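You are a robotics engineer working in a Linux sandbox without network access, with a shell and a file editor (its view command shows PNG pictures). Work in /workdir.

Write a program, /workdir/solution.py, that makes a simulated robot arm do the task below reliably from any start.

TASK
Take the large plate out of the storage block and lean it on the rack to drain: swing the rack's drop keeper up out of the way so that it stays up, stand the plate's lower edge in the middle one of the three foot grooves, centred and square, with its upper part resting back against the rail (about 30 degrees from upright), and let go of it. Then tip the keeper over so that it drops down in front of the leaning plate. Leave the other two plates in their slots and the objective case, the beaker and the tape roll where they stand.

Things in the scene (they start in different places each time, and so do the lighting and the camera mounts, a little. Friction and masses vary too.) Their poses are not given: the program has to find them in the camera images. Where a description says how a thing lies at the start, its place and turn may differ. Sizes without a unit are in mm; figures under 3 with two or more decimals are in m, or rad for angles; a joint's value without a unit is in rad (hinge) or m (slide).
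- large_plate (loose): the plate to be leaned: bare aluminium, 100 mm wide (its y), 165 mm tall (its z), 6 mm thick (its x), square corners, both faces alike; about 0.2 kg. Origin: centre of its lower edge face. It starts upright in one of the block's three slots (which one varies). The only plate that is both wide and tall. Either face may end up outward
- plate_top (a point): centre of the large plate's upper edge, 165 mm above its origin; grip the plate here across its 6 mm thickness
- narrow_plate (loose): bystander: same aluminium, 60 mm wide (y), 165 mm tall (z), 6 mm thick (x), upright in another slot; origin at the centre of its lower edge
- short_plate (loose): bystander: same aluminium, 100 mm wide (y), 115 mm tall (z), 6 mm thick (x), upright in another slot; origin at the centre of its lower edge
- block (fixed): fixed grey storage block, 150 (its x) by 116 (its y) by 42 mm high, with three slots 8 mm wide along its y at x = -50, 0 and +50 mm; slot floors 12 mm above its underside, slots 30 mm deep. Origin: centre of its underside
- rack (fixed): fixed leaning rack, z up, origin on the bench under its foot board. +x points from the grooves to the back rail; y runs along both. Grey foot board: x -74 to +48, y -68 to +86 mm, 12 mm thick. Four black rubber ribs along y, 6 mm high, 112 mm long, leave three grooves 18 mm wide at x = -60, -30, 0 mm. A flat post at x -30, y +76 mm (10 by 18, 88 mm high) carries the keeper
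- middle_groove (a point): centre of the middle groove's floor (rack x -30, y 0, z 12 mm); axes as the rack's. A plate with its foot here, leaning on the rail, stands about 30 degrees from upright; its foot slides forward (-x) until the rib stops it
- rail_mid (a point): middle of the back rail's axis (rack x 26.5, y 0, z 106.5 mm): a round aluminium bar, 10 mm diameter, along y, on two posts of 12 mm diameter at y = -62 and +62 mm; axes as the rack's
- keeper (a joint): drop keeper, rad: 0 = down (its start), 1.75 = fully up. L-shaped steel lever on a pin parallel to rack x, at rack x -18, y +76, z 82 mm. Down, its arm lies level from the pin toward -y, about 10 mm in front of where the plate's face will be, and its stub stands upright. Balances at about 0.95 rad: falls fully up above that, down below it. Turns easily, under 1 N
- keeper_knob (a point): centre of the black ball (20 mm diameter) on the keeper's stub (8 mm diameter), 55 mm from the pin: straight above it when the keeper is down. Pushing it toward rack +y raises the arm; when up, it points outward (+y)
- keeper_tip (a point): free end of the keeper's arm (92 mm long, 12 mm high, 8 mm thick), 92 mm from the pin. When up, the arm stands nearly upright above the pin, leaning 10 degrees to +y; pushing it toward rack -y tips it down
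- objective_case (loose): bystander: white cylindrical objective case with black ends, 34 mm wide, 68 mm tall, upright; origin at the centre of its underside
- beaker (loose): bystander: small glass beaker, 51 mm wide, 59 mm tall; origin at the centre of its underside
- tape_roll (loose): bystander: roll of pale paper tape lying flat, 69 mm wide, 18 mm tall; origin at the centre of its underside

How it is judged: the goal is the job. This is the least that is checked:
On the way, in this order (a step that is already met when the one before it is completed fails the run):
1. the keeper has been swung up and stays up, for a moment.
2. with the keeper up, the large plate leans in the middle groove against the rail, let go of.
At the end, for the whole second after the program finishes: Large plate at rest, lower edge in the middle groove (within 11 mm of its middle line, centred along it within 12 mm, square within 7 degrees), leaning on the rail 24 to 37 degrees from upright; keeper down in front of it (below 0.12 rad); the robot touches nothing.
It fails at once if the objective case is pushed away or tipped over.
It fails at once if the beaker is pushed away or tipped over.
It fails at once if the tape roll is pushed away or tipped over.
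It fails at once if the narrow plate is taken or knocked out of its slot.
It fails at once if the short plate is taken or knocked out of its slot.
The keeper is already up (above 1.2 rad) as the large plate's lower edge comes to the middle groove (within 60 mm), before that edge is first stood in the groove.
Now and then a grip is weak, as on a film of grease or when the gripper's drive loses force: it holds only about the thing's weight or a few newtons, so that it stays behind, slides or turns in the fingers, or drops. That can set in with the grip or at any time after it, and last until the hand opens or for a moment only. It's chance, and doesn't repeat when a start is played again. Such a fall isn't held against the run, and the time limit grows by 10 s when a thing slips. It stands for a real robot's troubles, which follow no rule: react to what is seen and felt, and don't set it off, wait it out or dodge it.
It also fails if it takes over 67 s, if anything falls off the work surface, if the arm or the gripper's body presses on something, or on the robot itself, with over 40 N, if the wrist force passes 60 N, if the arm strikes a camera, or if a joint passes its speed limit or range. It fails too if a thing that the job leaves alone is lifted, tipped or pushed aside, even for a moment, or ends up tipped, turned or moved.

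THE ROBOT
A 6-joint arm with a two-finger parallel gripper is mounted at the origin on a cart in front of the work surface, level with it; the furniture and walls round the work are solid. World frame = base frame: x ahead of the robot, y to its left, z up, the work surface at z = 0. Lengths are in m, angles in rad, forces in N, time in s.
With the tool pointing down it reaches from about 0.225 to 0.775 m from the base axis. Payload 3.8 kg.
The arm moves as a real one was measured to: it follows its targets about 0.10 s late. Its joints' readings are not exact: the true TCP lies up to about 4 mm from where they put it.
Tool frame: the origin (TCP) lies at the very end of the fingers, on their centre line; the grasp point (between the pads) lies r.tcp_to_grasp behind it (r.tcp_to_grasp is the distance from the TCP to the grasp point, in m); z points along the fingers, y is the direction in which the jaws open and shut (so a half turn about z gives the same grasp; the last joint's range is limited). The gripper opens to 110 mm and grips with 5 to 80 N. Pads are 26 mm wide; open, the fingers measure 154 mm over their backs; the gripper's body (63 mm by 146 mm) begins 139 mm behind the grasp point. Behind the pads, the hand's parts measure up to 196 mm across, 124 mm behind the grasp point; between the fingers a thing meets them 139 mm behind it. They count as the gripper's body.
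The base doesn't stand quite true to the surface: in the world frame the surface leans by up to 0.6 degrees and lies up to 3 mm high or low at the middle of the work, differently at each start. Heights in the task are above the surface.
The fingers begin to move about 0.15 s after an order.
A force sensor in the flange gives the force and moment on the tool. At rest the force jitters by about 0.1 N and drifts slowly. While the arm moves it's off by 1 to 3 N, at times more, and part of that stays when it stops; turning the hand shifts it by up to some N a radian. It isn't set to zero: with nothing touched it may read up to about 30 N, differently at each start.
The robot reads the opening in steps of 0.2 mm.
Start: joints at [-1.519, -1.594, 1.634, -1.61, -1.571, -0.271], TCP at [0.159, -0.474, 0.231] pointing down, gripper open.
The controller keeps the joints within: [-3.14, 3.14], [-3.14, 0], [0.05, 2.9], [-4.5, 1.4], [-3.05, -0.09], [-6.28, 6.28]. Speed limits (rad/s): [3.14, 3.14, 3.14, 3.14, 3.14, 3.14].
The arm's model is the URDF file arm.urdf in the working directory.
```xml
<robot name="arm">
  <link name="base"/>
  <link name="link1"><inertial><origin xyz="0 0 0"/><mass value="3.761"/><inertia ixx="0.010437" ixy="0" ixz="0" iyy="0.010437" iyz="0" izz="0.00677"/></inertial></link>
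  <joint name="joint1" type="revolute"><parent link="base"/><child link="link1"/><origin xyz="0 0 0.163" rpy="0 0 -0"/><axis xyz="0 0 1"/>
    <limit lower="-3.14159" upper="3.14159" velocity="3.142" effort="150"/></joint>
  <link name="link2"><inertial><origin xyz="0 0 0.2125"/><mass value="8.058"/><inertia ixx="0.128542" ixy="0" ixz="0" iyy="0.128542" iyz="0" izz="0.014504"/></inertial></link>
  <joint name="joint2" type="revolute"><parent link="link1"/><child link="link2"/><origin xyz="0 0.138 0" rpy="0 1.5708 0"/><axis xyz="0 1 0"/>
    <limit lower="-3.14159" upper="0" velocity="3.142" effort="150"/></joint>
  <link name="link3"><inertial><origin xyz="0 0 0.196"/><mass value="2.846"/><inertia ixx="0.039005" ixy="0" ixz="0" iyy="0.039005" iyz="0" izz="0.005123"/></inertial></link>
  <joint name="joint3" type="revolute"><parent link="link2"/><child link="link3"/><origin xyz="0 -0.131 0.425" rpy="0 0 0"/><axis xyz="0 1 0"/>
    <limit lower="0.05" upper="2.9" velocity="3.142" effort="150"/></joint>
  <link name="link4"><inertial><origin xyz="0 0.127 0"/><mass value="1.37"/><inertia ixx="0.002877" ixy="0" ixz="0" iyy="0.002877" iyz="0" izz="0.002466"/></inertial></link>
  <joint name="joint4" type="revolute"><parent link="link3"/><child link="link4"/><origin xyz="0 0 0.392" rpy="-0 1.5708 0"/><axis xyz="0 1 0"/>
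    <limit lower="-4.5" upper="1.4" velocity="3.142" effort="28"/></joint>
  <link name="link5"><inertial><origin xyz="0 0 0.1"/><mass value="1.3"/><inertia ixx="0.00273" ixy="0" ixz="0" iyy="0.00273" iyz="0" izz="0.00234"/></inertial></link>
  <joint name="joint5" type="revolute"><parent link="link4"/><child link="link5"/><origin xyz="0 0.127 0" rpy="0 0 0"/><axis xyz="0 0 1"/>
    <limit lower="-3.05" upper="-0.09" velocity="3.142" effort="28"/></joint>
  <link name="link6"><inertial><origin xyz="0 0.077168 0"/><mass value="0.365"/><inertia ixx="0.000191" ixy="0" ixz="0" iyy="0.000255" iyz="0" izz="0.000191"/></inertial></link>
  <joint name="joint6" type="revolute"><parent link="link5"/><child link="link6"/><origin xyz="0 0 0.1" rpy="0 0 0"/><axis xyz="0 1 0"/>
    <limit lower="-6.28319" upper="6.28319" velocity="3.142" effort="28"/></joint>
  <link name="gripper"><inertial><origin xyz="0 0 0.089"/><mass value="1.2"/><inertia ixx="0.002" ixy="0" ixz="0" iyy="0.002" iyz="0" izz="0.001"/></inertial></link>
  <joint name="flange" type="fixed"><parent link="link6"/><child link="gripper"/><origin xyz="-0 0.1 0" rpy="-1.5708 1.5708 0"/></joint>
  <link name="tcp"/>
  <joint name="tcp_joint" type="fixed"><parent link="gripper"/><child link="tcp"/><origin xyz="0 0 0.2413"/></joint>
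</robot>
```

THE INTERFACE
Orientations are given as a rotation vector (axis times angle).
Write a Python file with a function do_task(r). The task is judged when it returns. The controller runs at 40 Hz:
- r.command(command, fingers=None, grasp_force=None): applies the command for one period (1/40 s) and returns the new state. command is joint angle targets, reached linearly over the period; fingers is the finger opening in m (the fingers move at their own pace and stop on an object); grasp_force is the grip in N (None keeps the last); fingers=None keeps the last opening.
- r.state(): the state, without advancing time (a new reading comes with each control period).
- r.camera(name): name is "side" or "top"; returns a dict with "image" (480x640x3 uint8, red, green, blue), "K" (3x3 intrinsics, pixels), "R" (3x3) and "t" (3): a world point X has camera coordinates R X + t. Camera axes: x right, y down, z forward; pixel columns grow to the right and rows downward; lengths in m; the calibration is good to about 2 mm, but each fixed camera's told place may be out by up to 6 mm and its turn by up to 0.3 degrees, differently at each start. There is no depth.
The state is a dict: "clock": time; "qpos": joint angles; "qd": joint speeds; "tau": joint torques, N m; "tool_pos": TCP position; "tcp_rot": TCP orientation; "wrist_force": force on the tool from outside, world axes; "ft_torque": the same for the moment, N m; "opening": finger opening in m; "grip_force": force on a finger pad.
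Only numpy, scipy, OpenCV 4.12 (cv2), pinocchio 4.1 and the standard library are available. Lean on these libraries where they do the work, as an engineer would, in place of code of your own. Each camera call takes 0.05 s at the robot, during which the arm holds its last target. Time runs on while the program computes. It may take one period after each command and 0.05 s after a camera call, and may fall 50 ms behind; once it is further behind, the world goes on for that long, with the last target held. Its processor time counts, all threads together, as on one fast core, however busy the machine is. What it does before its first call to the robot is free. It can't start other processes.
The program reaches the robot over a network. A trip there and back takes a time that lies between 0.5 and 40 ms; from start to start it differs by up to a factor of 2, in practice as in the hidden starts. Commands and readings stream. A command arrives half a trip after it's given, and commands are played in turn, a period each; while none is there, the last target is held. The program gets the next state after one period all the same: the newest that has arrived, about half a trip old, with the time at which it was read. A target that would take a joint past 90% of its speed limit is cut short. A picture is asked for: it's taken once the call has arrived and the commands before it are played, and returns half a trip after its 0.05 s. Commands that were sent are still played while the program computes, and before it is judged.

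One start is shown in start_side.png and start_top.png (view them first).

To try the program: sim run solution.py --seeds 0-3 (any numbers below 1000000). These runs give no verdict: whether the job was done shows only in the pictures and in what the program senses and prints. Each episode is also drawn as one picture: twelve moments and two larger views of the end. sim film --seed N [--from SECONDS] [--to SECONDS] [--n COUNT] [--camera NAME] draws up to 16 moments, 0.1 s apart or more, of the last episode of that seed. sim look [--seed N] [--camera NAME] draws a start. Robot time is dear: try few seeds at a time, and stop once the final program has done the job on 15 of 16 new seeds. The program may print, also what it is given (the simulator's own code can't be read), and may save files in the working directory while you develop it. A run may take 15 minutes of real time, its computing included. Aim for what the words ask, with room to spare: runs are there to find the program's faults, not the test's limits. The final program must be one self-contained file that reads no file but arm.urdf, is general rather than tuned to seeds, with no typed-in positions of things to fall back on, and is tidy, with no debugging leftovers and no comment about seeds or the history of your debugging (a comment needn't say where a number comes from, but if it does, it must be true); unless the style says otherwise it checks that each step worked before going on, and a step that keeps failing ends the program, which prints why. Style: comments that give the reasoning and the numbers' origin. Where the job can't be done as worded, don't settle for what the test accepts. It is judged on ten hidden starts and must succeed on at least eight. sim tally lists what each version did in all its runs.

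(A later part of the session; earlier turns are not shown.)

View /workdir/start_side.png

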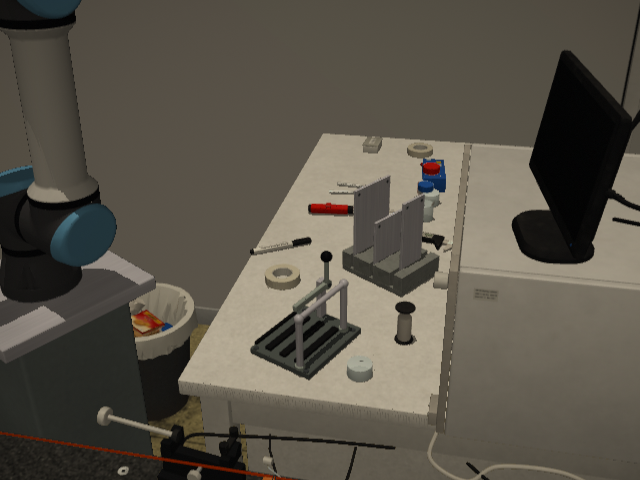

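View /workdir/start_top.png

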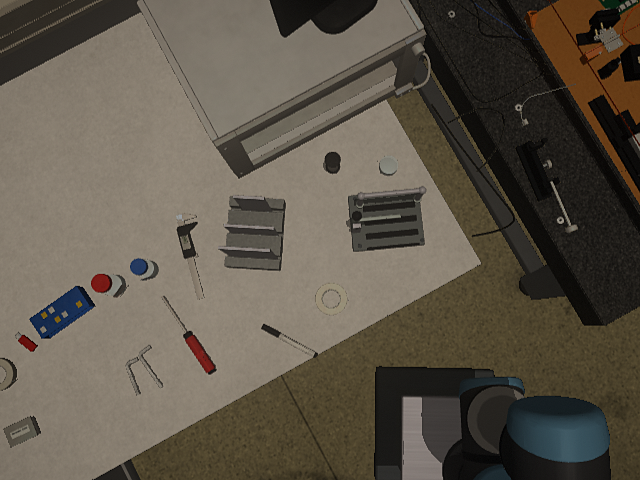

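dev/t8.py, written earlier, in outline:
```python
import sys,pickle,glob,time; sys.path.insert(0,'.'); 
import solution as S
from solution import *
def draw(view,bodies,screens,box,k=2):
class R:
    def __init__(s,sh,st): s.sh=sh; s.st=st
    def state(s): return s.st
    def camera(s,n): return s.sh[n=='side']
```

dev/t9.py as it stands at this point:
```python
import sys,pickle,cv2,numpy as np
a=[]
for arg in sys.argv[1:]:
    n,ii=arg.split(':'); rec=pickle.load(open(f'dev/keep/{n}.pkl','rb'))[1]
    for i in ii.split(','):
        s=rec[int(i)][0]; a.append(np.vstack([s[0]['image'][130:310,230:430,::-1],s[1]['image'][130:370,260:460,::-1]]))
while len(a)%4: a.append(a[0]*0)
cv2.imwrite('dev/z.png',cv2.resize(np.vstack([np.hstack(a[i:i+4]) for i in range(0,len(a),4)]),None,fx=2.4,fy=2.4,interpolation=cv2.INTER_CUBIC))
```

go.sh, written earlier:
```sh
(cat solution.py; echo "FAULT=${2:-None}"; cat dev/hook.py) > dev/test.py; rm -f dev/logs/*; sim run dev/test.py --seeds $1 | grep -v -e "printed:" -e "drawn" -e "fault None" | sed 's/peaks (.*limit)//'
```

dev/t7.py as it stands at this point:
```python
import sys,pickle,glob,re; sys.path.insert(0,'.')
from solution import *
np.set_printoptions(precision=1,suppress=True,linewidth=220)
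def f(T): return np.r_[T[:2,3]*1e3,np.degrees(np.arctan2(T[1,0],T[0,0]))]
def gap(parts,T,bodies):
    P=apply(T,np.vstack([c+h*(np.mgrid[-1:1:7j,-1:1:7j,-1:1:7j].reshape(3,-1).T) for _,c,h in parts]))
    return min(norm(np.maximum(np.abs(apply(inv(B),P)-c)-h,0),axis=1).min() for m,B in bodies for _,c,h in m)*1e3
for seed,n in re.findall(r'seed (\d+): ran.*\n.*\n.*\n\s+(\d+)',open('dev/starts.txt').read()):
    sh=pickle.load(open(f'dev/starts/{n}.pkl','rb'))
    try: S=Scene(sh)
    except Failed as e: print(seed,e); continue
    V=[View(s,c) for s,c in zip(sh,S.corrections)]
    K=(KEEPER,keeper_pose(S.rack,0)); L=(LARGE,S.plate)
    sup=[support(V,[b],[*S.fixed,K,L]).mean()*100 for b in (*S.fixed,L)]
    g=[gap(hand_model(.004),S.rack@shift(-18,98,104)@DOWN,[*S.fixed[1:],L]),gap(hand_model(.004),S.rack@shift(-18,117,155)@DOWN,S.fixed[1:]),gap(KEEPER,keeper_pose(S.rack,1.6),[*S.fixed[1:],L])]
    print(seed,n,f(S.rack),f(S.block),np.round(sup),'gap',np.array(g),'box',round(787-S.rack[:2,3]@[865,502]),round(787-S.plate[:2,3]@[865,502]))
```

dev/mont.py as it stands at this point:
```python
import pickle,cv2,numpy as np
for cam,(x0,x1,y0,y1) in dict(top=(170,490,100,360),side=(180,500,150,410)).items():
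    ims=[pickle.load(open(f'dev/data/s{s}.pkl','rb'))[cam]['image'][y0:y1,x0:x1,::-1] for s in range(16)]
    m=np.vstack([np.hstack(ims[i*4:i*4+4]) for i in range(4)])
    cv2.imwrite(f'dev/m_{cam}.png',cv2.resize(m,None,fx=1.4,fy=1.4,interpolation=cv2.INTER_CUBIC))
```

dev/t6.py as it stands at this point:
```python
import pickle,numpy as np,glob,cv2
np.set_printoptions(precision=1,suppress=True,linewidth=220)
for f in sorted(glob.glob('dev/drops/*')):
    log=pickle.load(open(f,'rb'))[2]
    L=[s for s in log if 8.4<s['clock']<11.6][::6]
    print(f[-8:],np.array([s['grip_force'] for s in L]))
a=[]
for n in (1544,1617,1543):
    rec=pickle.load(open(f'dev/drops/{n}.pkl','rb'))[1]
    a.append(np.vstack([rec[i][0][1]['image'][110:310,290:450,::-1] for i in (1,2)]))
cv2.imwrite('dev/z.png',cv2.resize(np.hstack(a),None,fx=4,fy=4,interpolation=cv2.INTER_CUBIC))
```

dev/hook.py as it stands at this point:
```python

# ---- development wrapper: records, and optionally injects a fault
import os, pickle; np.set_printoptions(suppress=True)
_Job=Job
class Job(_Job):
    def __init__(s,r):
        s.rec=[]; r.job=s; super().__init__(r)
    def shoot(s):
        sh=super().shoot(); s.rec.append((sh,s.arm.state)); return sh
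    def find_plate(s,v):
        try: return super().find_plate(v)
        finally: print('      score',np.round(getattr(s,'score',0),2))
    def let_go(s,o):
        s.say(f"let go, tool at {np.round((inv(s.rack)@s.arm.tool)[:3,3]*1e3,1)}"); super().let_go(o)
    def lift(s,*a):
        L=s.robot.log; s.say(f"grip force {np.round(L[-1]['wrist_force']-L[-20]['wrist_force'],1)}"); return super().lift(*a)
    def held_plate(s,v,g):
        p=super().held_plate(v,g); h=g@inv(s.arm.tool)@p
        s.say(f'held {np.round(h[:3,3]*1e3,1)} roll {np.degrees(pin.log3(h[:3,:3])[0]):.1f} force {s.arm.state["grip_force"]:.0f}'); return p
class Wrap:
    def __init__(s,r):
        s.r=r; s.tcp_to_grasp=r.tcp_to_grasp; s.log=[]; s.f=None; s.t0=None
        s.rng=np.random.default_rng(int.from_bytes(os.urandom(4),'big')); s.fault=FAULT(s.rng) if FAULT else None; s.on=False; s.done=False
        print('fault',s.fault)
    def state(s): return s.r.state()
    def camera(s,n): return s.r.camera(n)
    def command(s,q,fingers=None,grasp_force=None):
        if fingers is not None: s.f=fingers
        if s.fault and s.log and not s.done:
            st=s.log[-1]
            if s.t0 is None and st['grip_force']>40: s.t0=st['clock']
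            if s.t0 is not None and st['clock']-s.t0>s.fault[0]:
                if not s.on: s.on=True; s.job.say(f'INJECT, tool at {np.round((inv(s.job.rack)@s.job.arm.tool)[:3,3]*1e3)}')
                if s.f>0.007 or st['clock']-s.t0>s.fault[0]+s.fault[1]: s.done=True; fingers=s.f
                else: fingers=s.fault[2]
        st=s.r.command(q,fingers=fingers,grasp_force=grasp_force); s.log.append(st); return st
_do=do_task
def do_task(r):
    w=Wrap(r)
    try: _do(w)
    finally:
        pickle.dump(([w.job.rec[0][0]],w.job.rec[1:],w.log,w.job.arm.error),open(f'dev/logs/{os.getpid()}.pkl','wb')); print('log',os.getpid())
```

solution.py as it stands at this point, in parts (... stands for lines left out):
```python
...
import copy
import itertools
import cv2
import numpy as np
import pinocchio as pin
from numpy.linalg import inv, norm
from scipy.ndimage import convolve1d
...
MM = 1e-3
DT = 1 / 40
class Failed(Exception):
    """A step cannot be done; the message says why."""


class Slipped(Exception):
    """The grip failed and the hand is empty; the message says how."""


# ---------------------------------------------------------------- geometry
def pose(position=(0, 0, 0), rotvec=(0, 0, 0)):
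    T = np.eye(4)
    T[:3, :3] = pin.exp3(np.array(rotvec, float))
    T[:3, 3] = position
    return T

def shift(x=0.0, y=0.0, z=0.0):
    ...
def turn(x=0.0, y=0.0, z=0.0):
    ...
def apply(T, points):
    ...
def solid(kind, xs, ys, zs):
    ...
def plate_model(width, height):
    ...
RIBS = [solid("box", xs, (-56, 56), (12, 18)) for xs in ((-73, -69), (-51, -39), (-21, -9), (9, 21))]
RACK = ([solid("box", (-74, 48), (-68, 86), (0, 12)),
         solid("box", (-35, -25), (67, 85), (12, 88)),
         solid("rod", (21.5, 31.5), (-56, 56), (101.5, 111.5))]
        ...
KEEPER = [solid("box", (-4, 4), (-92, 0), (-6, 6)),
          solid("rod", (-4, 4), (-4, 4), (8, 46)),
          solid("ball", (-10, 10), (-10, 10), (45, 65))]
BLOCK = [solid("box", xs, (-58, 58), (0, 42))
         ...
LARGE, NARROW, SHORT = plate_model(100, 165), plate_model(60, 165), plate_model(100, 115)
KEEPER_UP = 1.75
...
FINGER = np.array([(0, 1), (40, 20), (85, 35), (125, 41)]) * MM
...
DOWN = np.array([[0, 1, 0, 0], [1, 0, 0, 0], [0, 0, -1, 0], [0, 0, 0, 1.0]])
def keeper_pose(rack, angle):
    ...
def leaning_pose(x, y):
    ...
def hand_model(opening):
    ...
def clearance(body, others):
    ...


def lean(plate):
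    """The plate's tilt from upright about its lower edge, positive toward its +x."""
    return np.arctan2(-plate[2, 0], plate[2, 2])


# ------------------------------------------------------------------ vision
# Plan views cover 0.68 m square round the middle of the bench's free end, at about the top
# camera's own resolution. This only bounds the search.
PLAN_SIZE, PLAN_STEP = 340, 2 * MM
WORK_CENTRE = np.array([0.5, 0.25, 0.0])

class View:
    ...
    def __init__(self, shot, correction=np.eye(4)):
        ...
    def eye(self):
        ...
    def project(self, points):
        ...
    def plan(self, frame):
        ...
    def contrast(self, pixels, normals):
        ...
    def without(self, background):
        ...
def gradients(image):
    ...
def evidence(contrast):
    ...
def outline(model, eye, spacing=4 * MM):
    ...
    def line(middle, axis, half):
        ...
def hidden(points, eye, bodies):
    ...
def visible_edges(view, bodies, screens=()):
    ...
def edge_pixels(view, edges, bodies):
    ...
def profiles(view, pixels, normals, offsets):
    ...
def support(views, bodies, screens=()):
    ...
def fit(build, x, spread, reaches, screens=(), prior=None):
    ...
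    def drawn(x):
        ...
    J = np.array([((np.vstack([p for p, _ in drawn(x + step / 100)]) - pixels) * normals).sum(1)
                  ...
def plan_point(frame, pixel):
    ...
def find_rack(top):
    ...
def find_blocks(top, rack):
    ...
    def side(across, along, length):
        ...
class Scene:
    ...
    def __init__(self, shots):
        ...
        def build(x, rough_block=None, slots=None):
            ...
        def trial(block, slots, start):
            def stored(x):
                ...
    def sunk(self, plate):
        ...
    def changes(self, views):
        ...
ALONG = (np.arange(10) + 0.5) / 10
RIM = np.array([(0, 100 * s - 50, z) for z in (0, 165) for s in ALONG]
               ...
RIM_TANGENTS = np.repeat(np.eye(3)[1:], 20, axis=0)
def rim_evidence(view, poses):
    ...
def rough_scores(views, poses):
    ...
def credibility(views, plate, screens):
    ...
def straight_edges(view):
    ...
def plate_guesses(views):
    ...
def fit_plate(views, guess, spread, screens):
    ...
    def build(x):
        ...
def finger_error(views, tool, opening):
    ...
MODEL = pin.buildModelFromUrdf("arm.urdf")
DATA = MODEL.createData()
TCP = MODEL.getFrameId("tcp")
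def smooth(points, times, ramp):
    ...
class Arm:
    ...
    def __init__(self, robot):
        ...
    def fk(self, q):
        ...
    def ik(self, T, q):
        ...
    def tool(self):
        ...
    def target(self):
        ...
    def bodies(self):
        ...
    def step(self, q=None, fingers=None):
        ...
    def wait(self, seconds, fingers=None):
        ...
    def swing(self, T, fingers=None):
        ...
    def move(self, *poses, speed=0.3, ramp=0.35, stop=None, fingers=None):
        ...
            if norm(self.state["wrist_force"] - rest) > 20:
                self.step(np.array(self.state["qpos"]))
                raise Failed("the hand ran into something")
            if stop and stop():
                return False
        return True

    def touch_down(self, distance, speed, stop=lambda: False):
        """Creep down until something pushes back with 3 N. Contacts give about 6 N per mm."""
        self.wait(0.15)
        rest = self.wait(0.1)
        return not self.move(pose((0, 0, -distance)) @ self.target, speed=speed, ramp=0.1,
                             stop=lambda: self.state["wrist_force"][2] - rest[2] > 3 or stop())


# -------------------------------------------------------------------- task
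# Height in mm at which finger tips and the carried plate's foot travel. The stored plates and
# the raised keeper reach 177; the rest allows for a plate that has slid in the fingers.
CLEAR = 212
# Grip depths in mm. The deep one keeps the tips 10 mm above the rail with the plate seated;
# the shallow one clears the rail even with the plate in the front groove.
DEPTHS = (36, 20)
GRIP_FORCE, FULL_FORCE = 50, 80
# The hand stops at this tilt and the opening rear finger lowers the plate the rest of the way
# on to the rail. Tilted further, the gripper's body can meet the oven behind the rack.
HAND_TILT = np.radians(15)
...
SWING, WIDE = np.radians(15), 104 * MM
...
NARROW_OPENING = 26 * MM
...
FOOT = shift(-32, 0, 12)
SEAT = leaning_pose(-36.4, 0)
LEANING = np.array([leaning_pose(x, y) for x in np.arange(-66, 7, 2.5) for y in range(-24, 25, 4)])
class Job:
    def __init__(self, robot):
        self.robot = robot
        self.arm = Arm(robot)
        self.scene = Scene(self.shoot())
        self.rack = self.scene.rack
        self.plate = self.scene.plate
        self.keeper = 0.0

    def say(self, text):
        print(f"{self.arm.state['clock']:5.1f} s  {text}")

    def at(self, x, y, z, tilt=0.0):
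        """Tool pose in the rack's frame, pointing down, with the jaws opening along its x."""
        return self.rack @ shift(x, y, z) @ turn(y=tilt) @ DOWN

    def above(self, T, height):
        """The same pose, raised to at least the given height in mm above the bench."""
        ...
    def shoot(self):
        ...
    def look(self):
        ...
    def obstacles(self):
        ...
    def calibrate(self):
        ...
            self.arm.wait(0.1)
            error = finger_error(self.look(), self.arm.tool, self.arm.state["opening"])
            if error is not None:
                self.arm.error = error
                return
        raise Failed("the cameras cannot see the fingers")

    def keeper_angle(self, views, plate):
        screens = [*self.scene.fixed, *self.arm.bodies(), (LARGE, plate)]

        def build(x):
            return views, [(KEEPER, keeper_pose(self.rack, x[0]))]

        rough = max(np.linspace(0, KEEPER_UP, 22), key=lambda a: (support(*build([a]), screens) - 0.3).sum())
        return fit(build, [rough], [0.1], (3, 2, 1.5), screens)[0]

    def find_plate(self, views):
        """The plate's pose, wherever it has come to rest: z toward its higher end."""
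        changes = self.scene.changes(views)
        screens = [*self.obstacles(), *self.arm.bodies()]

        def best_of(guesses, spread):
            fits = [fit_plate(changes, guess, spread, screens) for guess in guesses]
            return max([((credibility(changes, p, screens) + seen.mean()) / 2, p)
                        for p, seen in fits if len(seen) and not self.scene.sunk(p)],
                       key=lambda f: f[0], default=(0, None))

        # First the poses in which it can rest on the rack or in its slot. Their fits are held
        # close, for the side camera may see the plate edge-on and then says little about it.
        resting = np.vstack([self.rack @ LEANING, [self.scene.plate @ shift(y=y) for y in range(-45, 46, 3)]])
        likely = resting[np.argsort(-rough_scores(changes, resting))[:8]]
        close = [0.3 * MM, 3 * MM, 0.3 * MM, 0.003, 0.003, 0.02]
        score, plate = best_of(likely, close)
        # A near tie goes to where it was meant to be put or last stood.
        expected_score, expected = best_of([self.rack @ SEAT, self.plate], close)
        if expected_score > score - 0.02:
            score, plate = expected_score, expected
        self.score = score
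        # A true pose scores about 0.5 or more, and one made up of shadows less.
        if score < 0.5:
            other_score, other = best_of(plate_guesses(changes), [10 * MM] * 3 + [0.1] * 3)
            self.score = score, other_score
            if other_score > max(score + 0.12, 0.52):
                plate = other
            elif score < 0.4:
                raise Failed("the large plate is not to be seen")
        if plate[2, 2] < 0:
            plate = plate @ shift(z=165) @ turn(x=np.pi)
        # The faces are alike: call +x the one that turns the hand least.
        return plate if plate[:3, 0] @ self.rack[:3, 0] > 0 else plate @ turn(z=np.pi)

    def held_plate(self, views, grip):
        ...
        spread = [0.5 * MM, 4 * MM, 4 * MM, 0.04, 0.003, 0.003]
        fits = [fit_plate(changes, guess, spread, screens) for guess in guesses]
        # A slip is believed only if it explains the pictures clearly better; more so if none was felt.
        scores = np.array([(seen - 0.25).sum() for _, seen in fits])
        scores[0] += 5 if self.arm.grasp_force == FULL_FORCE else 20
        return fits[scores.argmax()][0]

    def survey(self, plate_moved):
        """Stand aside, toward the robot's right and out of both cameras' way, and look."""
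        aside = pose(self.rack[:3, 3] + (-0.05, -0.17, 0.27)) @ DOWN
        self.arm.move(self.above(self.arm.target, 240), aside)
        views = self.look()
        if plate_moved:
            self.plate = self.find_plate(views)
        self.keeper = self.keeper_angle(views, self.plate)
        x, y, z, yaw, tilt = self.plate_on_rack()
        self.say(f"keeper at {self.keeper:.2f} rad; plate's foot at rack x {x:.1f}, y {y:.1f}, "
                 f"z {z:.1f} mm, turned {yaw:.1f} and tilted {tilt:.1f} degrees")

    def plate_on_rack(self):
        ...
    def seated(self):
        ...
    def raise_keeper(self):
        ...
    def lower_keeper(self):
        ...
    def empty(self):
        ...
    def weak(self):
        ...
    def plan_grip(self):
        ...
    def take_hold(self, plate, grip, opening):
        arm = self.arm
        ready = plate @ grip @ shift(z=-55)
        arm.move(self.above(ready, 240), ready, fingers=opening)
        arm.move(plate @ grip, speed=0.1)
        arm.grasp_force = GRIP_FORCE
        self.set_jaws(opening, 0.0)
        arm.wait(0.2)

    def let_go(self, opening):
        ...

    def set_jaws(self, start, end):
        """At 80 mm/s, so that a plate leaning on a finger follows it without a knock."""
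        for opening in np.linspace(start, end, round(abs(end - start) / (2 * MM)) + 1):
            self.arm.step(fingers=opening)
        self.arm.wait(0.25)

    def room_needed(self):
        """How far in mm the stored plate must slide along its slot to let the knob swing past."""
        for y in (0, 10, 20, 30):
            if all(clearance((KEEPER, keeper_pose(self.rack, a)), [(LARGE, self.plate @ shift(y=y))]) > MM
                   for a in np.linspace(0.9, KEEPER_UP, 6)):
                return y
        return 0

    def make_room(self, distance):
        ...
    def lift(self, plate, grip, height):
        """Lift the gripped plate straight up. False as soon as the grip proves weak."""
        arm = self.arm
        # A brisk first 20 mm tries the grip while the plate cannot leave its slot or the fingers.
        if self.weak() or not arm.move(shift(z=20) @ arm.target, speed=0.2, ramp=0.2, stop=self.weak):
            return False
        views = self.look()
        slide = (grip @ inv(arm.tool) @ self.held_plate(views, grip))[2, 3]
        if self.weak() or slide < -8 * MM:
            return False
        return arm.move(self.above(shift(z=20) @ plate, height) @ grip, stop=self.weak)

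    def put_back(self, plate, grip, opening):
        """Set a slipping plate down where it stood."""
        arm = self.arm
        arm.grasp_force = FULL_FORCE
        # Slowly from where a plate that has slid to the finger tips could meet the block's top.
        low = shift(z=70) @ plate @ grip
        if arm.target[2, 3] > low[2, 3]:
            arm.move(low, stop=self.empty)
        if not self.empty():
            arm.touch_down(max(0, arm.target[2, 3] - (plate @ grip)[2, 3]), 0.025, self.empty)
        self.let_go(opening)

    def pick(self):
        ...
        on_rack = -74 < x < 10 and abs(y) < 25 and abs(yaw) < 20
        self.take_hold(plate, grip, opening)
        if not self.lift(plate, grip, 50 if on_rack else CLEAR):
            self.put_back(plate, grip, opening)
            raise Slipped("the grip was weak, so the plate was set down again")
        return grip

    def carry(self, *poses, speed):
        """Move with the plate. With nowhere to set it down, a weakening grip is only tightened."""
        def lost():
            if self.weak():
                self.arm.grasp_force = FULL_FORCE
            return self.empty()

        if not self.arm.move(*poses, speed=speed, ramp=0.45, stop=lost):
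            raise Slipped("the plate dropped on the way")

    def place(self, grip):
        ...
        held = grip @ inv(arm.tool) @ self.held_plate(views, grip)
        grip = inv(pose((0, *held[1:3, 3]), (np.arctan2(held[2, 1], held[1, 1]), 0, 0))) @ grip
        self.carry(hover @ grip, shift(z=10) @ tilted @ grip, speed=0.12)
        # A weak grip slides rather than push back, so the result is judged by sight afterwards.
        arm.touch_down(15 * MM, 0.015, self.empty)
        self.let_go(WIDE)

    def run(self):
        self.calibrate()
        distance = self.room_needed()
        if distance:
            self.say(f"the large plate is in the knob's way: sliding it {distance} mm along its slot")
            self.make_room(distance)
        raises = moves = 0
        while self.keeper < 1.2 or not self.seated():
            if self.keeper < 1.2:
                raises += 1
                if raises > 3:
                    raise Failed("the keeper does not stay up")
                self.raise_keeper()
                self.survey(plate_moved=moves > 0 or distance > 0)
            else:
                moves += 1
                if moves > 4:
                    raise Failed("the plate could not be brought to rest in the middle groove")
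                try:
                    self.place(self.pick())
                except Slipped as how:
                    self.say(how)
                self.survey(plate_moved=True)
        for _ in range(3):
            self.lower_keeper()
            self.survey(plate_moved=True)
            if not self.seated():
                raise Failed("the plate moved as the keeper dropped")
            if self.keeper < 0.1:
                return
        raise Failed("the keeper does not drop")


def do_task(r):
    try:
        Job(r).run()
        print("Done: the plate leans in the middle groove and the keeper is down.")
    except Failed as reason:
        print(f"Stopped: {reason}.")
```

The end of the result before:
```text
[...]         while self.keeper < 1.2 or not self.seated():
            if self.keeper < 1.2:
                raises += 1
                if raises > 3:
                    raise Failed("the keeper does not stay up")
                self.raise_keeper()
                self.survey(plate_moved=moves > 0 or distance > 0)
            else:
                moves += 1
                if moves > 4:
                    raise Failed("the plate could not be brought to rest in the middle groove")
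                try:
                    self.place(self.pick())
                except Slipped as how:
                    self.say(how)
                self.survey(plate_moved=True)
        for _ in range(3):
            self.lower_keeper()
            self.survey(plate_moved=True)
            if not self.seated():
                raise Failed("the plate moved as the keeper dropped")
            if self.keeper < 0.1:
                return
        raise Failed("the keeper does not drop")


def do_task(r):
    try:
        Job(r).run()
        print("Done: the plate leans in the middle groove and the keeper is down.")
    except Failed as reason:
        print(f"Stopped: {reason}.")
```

```bash
cd /workdir; python3 - <<'E'
s=open('solution.py').read()
def rep(a,b):
    global s
    assert a in s,a
    s=s.replace(a,b)
def span(a,b,new):
    global s
    i=s.index(a); j=s.index(b,i); s=s[:i]+new+s[j:]
rep("        self.score = score\n",""); rep("            self.score = score, other_score\n","")
rep("elif score < 0.4:","elif score < 0.35:")
rep("def at(self, x, y, z, tilt=0.0):","def at(self, x, y, z):"); rep("shift(x, y, z) @ turn(y=tilt) @ DOWN","shift(x, y, z) @ DOWN")
rep("keeps the tips 10 mm above","keeps the tips 12 mm above")
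rep("def keeper_angle(self, views, plate):","def keeper_angle(self, views):"); rep("(LARGE, plate)]\n\n        def build","(LARGE, self.plate)]\n\n        def build"); rep("self.keeper_angle(views, self.plate)","self.keeper_angle(views)")
span("    def room_needed","    def lift",'''    def knob_room(self, y=0):
        """Room between the keeper's swing and the large plate, were that y mm along its slot."""
        return min(clearance((KEEPER, keeper_pose(self.rack, a)), [(LARGE, self.plate @ shift(y=y))])
                   for a in np.linspace(0.9, KEEPER_UP, 6))

    def make_room(self):
        """Slide the large plate along its slot, out of the knob's way."""
        distance = next((y for y in (10, 20) if self.knob_room(y) > 6 * MM), 30)
        self.say(f"the large plate is in the knob's way: sliding it {distance} mm along its slot")
        plate, grip, opening = self.plan_grip()
        self.take_hold(plate, grip, opening)
        self.arm.move(*(plate @ shift(0, y, z) @ grip for y, z in ((0, 4), (distance, 4), (distance, 1))),
                      speed=0.04, ramp=0.2)
        self.let_go(opening)

''')
span("    def run(self):","def do_task",'''    def transfer(self):
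        try:
            self.place(self.pick())
        except Slipped as how:
            self.say(how)

    def run(self):
        self.calibrate()
        # Each step may be tried a few times; this is what it means when it keeps failing.
        failures = {self.make_room: "the large plate stays in the knob's way",
                    self.raise_keeper: "the keeper does not stay up",
                    self.transfer: "the plate could not be brought to rest in the middle groove"}
        tries = dict.fromkeys(failures, 0)
        # The keeper must be up while the plate comes to rest, so a fallen one is raised again.
        while self.keeper < 1.2 or not self.seated():
            if self.keeper >= 1.2:
                step = self.transfer
            else:
                step = self.make_room if self.knob_room() < MM else self.raise_keeper
            tries[step] += 1
            if tries[step] > 4:
                raise Failed(failures[step])
            step()
            self.survey()
        for _ in range(3):
            self.lower_keeper()
            self.survey()
            if not self.seated():
                raise Failed("the plate moved as the keeper dropped")
            if self.keeper < 0.1:
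                return
        raise Failed("the keeper does not drop")


''')
rep("def survey(self, plate_moved):","def survey(self):")
rep('''        if plate_moved:
            self.plate = self.find_plate(views)
''','''        if self.plate_handled:
            self.plate = self.find_plate(views)
''')
rep('''        self.keeper = 0.0

''','''        self.plate_handled = False
        self.keeper = 0.0

''')
rep('''        arm = self.arm
        ready =''','''        arm = self.arm
        self.plate_handled = True
        ready =''')
open('solution.py','w').write(s)
E
cat > dev/t11.py <<'E'
import sys; sys.path.insert(0,'dev')
from t8 import *
import re
items=[(s,pickle.load(open(f'dev/starts/{n}.pkl','rb'))) for s,n in re.findall(r'seed (\d+): ran.*\n.*\n.*\n\s+(\d+)',open('dev/starts.txt').read())]
items+=[(s,[pickle.load(open(f'dev/data/s{s}.pkl','rb'))[c] for c in('top','side')]) for s in range(16)]
items+=[(f[-8:],pickle.load(open(f,'rb'))[0][0]) for f in glob.glob('dev/drops/*')+glob.glob('dev/keep/28*')]
G=[]
for seed,sh in items:
    S=Scene(sh)
    P=np.array([apply(keeper_pose(S.rack,a),np.array([0,0,.055])) for a in np.linspace(.9,1.75,30)])
    g=[norm(np.maximum(np.abs(apply(inv(B),P)-m[0][1])-m[0][2],0),axis=1).min()*1e3-10 for m,B in (*S.fixed[2:],(LARGE,S.plate))]
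    rel=clearance((hand_model(WIDE),S.rack@FOOT@turn(y=HAND_TILT)@shift(z=129)@DOWN),S.fixed[1:])*1e3
    G.append(g+[rel])
    if min(g)<8 or rel<30: print(seed,np.array(g),round(rel))
print(len(G),np.min(G,0))
E
python3 dev/t11.py
sed -i 's/^        try: return super().find_plate(v)/        p=super().find_plate(v); c=s.scene.changes(v); sc=[*s.obstacles(),*s.arm.bodies()]; s.score=(credibility(c,p,sc)+support(c,[(LARGE,p)],sc).mean())\/2\n        try: return p/' dev/hook.py
bash dev/go.sh 210-215 'lambda g:(round(g.uniform(2.6,3.7),2),.35,.007)' | grep -v "grip force"
```

```text
121 [ 38.8  36.7 -10. ] 112
139 [91.1 37.6  7.7] 147
145 [35.2 53.1  6.4] 139
151 [ 59.9 107.6   7.7] 116
158 [89.7 34.7  4.4] 138
161 [58.7 23.6  7.4] 135
167 [55.  96.8  6. ] 160
174 [41.4 44.1  0.6] 124
11 [45.8 90.1 -3.7] 148
14 [103.9  52.1   2.2] 113
1625.pkl [80.4 28.   3.2] 144
2807.pkl [42.5 42.8 -1.5] 131
118 [ 13.2   8.4 -10.   30.2]
seed 210: ran (24.21 s, 1.17 s of it while the program computed)
  : {'wrist_N': 4.44, 'joint_speed': 0.44}
    fault (3.69, 0.35, 0.007)
      8.4 s  keeper at 1.74 rad; plate's foot at rack x -53.9, y 258.5, z 12.0 mm, turned -9.5 and tilted 0.0 degrees
     12.7 s  held [ 0.  -0.4 -0.6] roll -0.2 force 50
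     15.6 s  INJECT, tool at [  1.  -0. 184.]
     15.8 s  held [ 0.   1.4 -1.4] roll -0.1 force 0
     16.2 s  the plate dropped on the way
          score 0.6
     17.6 s  keeper at 1.74 rad; plate's foot at rack x -36.5, y -6.0, z 13.6 mm, turned -0.8 and tilted 29.9 degrees
          score 0.59
     22.7 s  keeper at -0.00 rad; plate's foot at rack x -36.5, y -6.2, z 13.6 mm, turned -0.7 and tilted 29.9 degrees
    Done: the plate leans in the middle groove and the keeper is down.
    log 3051
seed 211: ran (23.73 s, 1.15 s of it while the program computed)
  : {'wrist_N': 4.8, 'joint_speed': 0.44}
    fault (3.03, 0.35, 0.007)
      8.5 s  keeper at 1.74 rad; plate's foot at rack x -31.8, y 218.9, z 12.0 mm, turned 5.2 and tilted -0.0 degrees
     12.6 s  held [ 0.1  0.7 -0.3] roll -0.4 force 50
     14.9 s  INJECT, tool at [-10.   1. 293.]
     15.6 s  held [  0.1   4.2 -35.1] roll -1.0 force 0
     15.7 s  the plate dropped on the way
          score 0.67
     17.1 s  keeper at 1.74 rad; plate's foot at rack x -36.5, y 2.4, z 13.5 mm, turned 0.0 and tilted 30.0 degrees
          score 0.65
     22.2 s  keeper at -0.01 rad; plate's foot at rack x -36.5, y 2.4, z 13.5 mm, turned 0.0 and tilted 30.1 degrees
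    Done: the plate leans in the middle groove and the keeper is down.
    log 3056
seed 212: ran (35.38 s, 1.56 s of it while the program computed)
  : {'wrist_N': 10.13, 'joint_speed': 0.44}
    fault (2.69, 0.35, 0.007)
      8.8 s  keeper at 1.75 rad; plate's foot at rack x -25.8, y 207.8, z 12.0 mm, turned -12.6 and tilted -0.0 degrees
     12.9 s  held [0.  0.3 0.4] roll -0.5 force 50
     14.8 s  INJECT, tool at [-17.  55. 340.]
     15.3 s  the plate dropped on the way
          score 0.65
     16.6 s  keeper at 1.75 rad; plate's foot at rack x -33.5, y -26.3, z 13.4 mm, turned 0.9 and tilted 28.7 degrees
     21.0 s  held [-0.1  0.9  0.9] roll -0.1 force 50
     23.4 s  held [-0.1  1.   0.4] roll 0.1 force 50
     25.1 s  let go, tool at [  1.2  -0.8 138.4]
          score 0.65
     28.7 s  keeper at 1.75 rad; plate's foot at rack x -36.5, y -0.2, z 13.5 mm, turned -0.4 and tilted 30.0 degrees
          score 0.63
     33.8 s  keeper at -0.00 rad; plate's foot at rack x -36.5, y -0.1, z 13.6 mm, turned -0.4 and tilted 30.0 degrees
    Done: the plate leans in the middle groove and the keeper is down.
    log 3052
seed 213: ran (23.82 s, 1.18 s of it while the program computed)
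  : {'wrist_N': 4.48, 'joint_speed': 0.47}
    fault (3.39, 0.35, 0.007)
      8.4 s  keeper at 1.75 rad; plate's foot at rack x -5.3, y 190.0, z 12.0 mm, turned -35.5 and tilted -0.0 degrees
     12.5 s  held [-0.   0.5  0.1] roll -0.1 force 50
     15.1 s  INJECT, tool at [  0.  -0. 188.]
     15.4 s  held [ 0.1  2.5 -0.4] roll 1.2 force 0
     15.7 s  the plate dropped on the way
          score 0.56
     17.1 s  keeper at 1.75 rad; plate's foot at rack x -36.5, y -0.5, z 13.6 mm, turned 0.1 and tilted 30.0 degrees
          score 0.54
     22.3 s  keeper at -0.01 rad; plate's foot at rack x -36.5, y -0.5, z 13.6 mm, turned 0.1 and tilted 30.0 degrees
    Done: the plate leans in the middle groove and the keeper is down.
    log 3055
seed 214: ran (18.41 s, 1.18 s of it while the program computed)
  : {'wrist_N': 5.34, 'joint_speed': 0.47}
    fault (3.02, 0.35, 0.007)
      8.3 s  keeper at 1.73 rad; plate's foot at rack x 172.4, y 123.0, z 12.0 mm, turned -66.4 and tilted 0.0 degrees
     12.5 s  held [ 0.   0.6 -0.1] roll 0.2 force 50
     14.7 s  INJECT, tool at [  9.  15. 338.]
     15.3 s  the plate dropped on the way
    Stopped: the large plate is not to be seen.
    log 3085
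seed 215: ran (17.42 s, 0.92 s of it while the program computed)
  : {'wrist_N': 29.28, 'joint_speed': 0.44}
    fault (3.67, 0.35, 0.007)
      8.6 s  keeper at 1.75 rad; plate's foot at rack x 21.0, y 211.2, z 12.0 mm, turned -24.0 and tilted -0.0 degrees
     12.7 s  held [-0.  -2.4 -0.8] roll -0.9 force 50
     15.6 s  INJECT, tool at [  1.   0. 181.]
     15.6 s  held [0.3 0.1 0.1] roll -0.0 force 50
    Stopped: the hand ran into something.
    log 3088
6 run
```

View /workdir/dev/z.png

```bash
cd /workdir; cp dev/logs/* dev/keep/; python3 dev/t9.py 3085:4 3052:4,7,8; cp dev/z.png dev/z2.png; python3 - <<'E'
s=open('solution.py').read()
def rep(a,b):
    global s
    assert a in s,a
    s=s.replace(a,b)
def span(a,b,new):
    global s
    i=s.index(a); j=s.index(b,i); s=s[:i]+new+s[j:]
span("    def carry(self","    def transfer",'''    def lost(self):
        """Watch the carried plate. With nowhere to set it down, a weakening grip is tightened."""
        if self.weak():
            self.arm.grasp_force = FULL_FORCE
        return self.empty()

    def place(self, grip):
        arm, foot = self.arm, self.rack @ FOOT
        # Already tilted on the way down, a plate that drops falls back against the rail. The
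        # hand halts high enough for one that has slid to the finger tips.
        hover = shift(z=40) @ foot @ turn(y=HAND_TILT)
        height = ((arm.target @ inv(grip))[2, 3] - self.rack[2, 3]) / MM
        over = self.above(foot @ turn(y=HAND_TILT / 2), height)
        if arm.move(over @ grip, hover @ grip, ramp=0.45, stop=self.lost):
            # Allow for any slide or turn in the fingers; across its plane the pads know best.
            views = self.look()
            held = grip @ inv(arm.tool) @ self.held_plate(views, grip)
            grip = inv(pose((0, *held[1:3, 3]), (np.arctan2(held[2, 1], held[1, 1]), 0, 0))) @ grip
            # It may still slide, so all the rest goes by touch. A weak grip gives way rather
            # than push back, so the result is judged by sight afterwards.
            if arm.move(hover @ grip, speed=0.05, ramp=0.2, stop=self.lost):
                arm.touch_down(45 * MM, self.lost)
        if self.empty():
            raise Slipped("the plate dropped on the way")
        self.let_go(WIDE)

''')
span("    def touch_down","# ----------------------------------------------------------------",'''    def touch_down(self, distance, stop):
        """Creep down until something pushes back with 3 N, or stop() says so.

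        Contacts give about 6 N per mm, so at 20 mm/s the arm's lag adds some 15 N.
        """
        self.wait(0.15)
        rest = self.wait(0.1)
        self.move(pose((0, 0, -distance)) @ self.target, speed=0.02, ramp=0.1,
                  stop=lambda: self.state["wrist_force"][2] - rest[2] > 3 or stop())


''')
rep("(plate @ grip)[2, 3]), 0.025, self.empty)","(plate @ grip)[2, 3]), self.empty)")
open('solution.py','w').write(s)
E
bash dev/go.sh 215-219 'lambda g:(round(g.uniform(3.4,5),2),g.choice([.1,.13,.35]),.007)' | grep -v "grip force"
```

View /workdir/dev/z2.png

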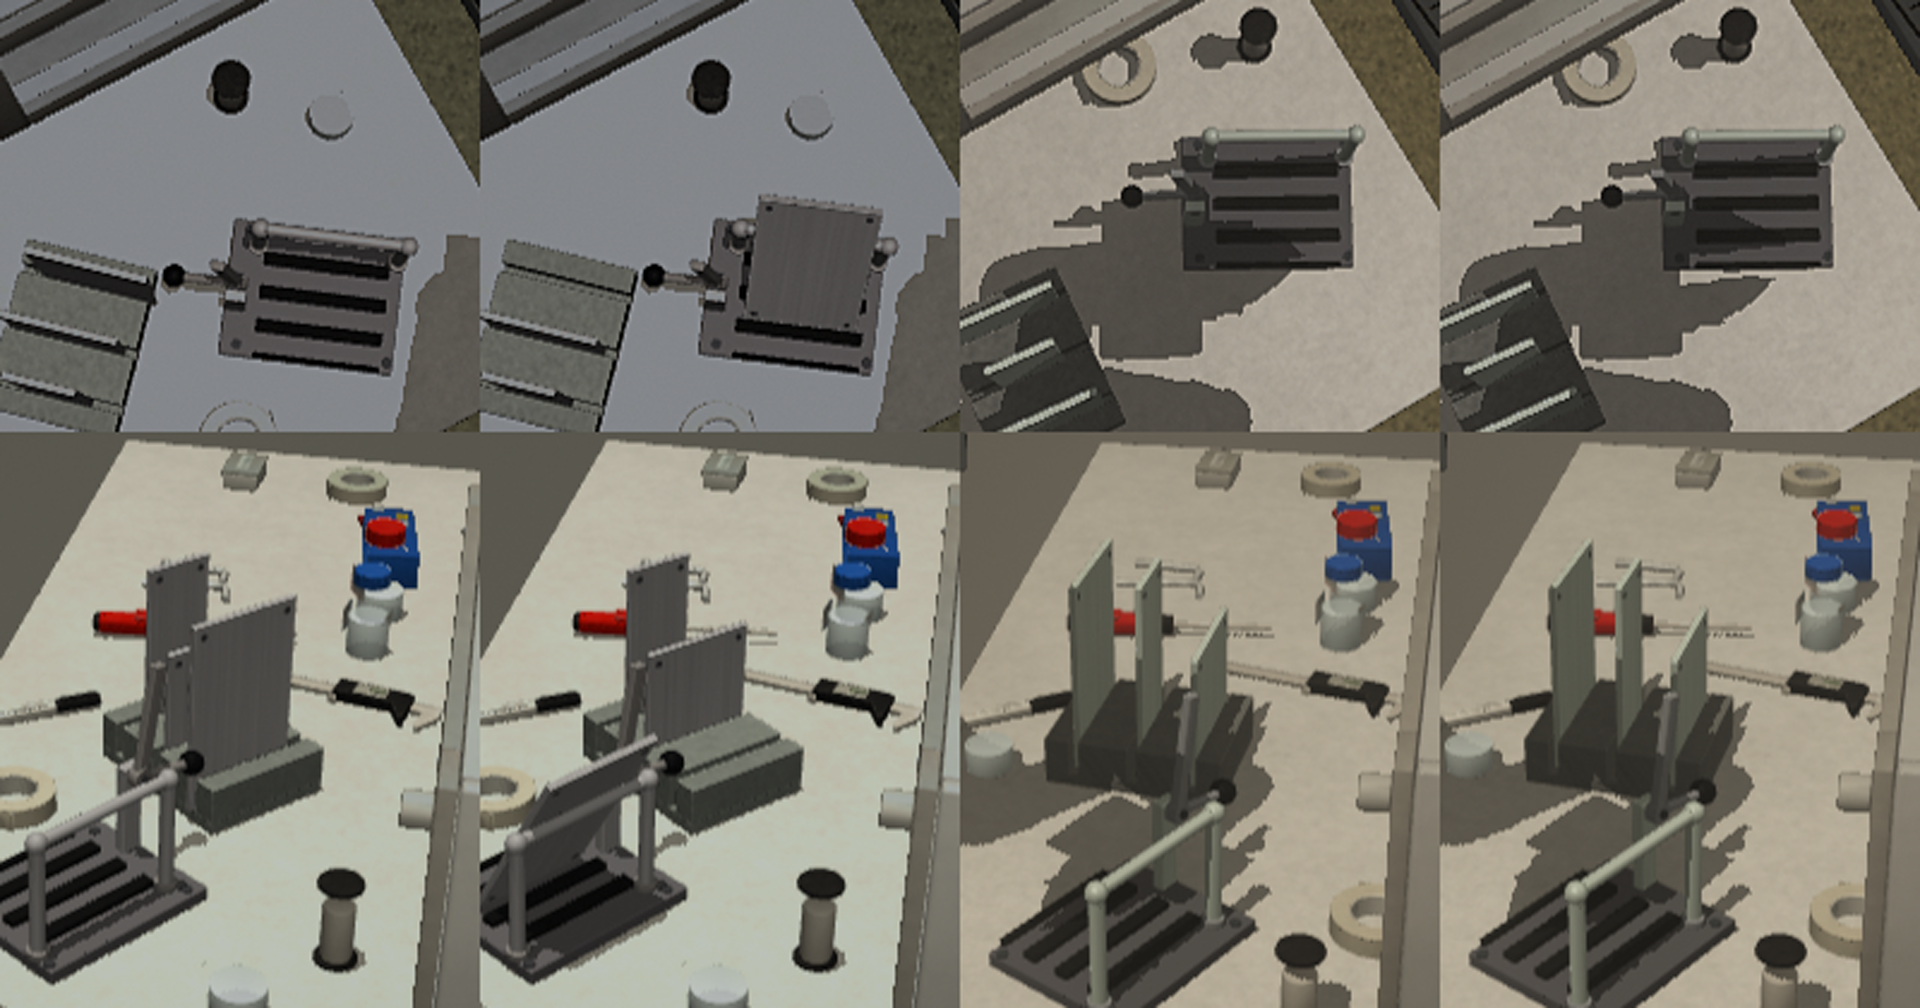

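```text
seed 215: ran (27.2 s, 1.18 s of it while the program computed)
  : {'wrist_N': 4.8, 'joint_speed': 0.44}
    fault (4.76, np.float64(0.35), 0.007)
      8.6 s  keeper at 1.75 rad; plate's foot at rack x 21.0, y 211.2, z 12.0 mm, turned -24.0 and tilted -0.0 degrees
     12.7 s  held [-0.  -2.7 -0.5] roll -1.0 force 50
     15.6 s  held [0.2 0.1 0.2] roll -0.0 force 50
     16.6 s  INJECT, tool at [  1.   0. 170.]
     17.1 s  let go, tool at [  1.3   0.1 162.2]
          score 0.69
     20.6 s  keeper at 1.75 rad; plate's foot at rack x -36.4, y -4.1, z 13.6 mm, turned -0.2 and tilted 30.0 degrees
          score 0.65
     25.6 s  keeper at -0.01 rad; plate's foot at rack x -36.5, y -4.3, z 13.6 mm, turned -0.3 and tilted 30.1 degrees
    Done: the plate leans in the middle groove and the keeper is down.
    log 3186
seed 216: ran (24.07 s, 1.3 s of it while the program computed)
  : {'wrist_N': 5.05, 'joint_speed': 0.44}
    fault (3.47, np.float64(0.35), 0.007)
      8.6 s  keeper at 1.74 rad; plate's foot at rack x -28.1, y 234.7, z 12.0 mm, turned -31.3 and tilted -0.0 degrees
     12.8 s  held [ 0.   0.7 -0.6] roll -0.4 force 50
     15.5 s  INJECT, tool at [ -1.  -0. 197.]
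     15.9 s  held [  0.1  13.2 -34.8] roll 5.2 force 0
     16.1 s  the plate dropped on the way
          score 0.62
     17.4 s  keeper at 1.74 rad; plate's foot at rack x -36.4, y -3.7, z 13.6 mm, turned -0.1 and tilted 30.0 degrees
          score 0.6
     22.5 s  keeper at -0.01 rad; plate's foot at rack x -36.4, y -3.5, z 13.6 mm, turned -0.2 and tilted 30.0 degrees
    Done: the plate leans in the middle groove and the keeper is down.
    log 3185
seed 217: ran (24.25 s, 1.21 s of it while the program computed)
  : {'wrist_N': 4.24, 'joint_speed': 0.44}
    fault (3.58, np.float64(0.35), 0.007)
      8.5 s  keeper at 1.75 rad; plate's foot at rack x -41.8, y 290.0, z 12.0 mm, turned 1.7 and tilted -0.0 degrees
     12.8 s  held [ 0.1  2.2 -1.3] roll -0.3 force 50
     15.6 s  INJECT, tool at [ -2.  -0. 211.]
     16.1 s  held [ -0.1  63.7 -18.5] roll 22.8 force 0
     16.2 s  the plate dropped on the way
          score 0.59
     17.6 s  keeper at 1.75 rad; plate's foot at rack x -36.5, y -4.0, z 13.6 mm, turned -0.0 and tilted 30.0 degrees
          score 0.6
     22.7 s  keeper at -0.00 rad; plate's foot at rack x -36.6, y -5.1, z 13.6 mm, turned 0.2 and tilted 30.0 degrees
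    Done: the plate leans in the middle groove and the keeper is down.
    log 3184
seed 218: ran (36.31 s, 1.69 s of it while the program computed)
  : {'wrist_N': 12.24, 'joint_speed': 0.47}
    fault (3.74, np.float64(0.1), 0.007)
      8.9 s  keeper at 1.74 rad; plate's foot at rack x -154.8, y 220.7, z 12.0 mm, turned -45.4 and tilted -0.0 degrees
     12.9 s  let go, tool at [-154.8  220.7  141. ]
     14.2 s  the grip was weak, so the plate was set down again
     16.0 s  INJECT, tool at [ -91. -153.  269.]
          score 0.75
     16.1 s  keeper at 1.74 rad; plate's foot at rack x -154.5, y 220.9, z 12.0 mm, turned -46.8 and tilted -0.0 degrees
     20.4 s  held [-0.   0.   0.6] roll 0.1 force 50
     23.5 s  held [-0.1 -0.4  0.9] roll 0.1 force 50
     26.1 s  let go, tool at [  1.1   0.6 138.4]
          score 0.65
     29.6 s  keeper at 1.74 rad; plate's foot at rack x -36.4, y -0.3, z 13.6 mm, turned -0.2 and tilted 30.0 degrees
          score 0.64
     34.7 s  keeper at -0.01 rad; plate's foot at rack x -36.4, y -0.1, z 13.6 mm, turned -0.2 and tilted 30.0 degrees
    Done: the plate leans in the middle groove and the keeper is down.
    log 3187
seed 219: ran (28.42 s, 1.0 s of it while the program computed)
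  : {'wrist_N': 15.15, 'joint_speed': 0.46}
    fault (3.6, np.float64(0.1), 0.007)
      8.5 s  keeper at 1.75 rad; plate's foot at rack x -53.0, y 280.5, z 12.0 mm, turned -51.3 and tilted 0.0 degrees
     12.7 s  held [ 0.  -0.5 -0.3] roll -0.1 force 50
     15.5 s  INJECT, tool at [ -1.   0. 194.]
     15.9 s  held [-0.2 -0.9  0.7] roll -0.2 force 80
     18.3 s  let go, tool at [  1.2   0.7 142. ]
          score 0.62
     21.8 s  keeper at 1.75 rad; plate's foot at rack x -36.6, y -0.7, z 13.5 mm, turned -0.1 and tilted 29.9 degrees
          score 0.58
     26.9 s  keeper at -0.01 rad; plate's foot at rack x -36.5, y -0.5, z 13.5 mm, turned -0.1 and tilted 29.9 degrees
    Done: the plate leans in the middle groove and the keeper is down.
    log 3217
5 run
Traceback (most recent call last):
  File "/workdir/dev/t9.py", line 6, in <module>
    s=rec[int(i)][0]; a.append(np.vstack([s[0]['image'][130:310,230:430,::-1],s[1]['image'][130:370,260:460,::-1]]))
      ~~~^^^^^^^^
IndexError: list index out of range
```

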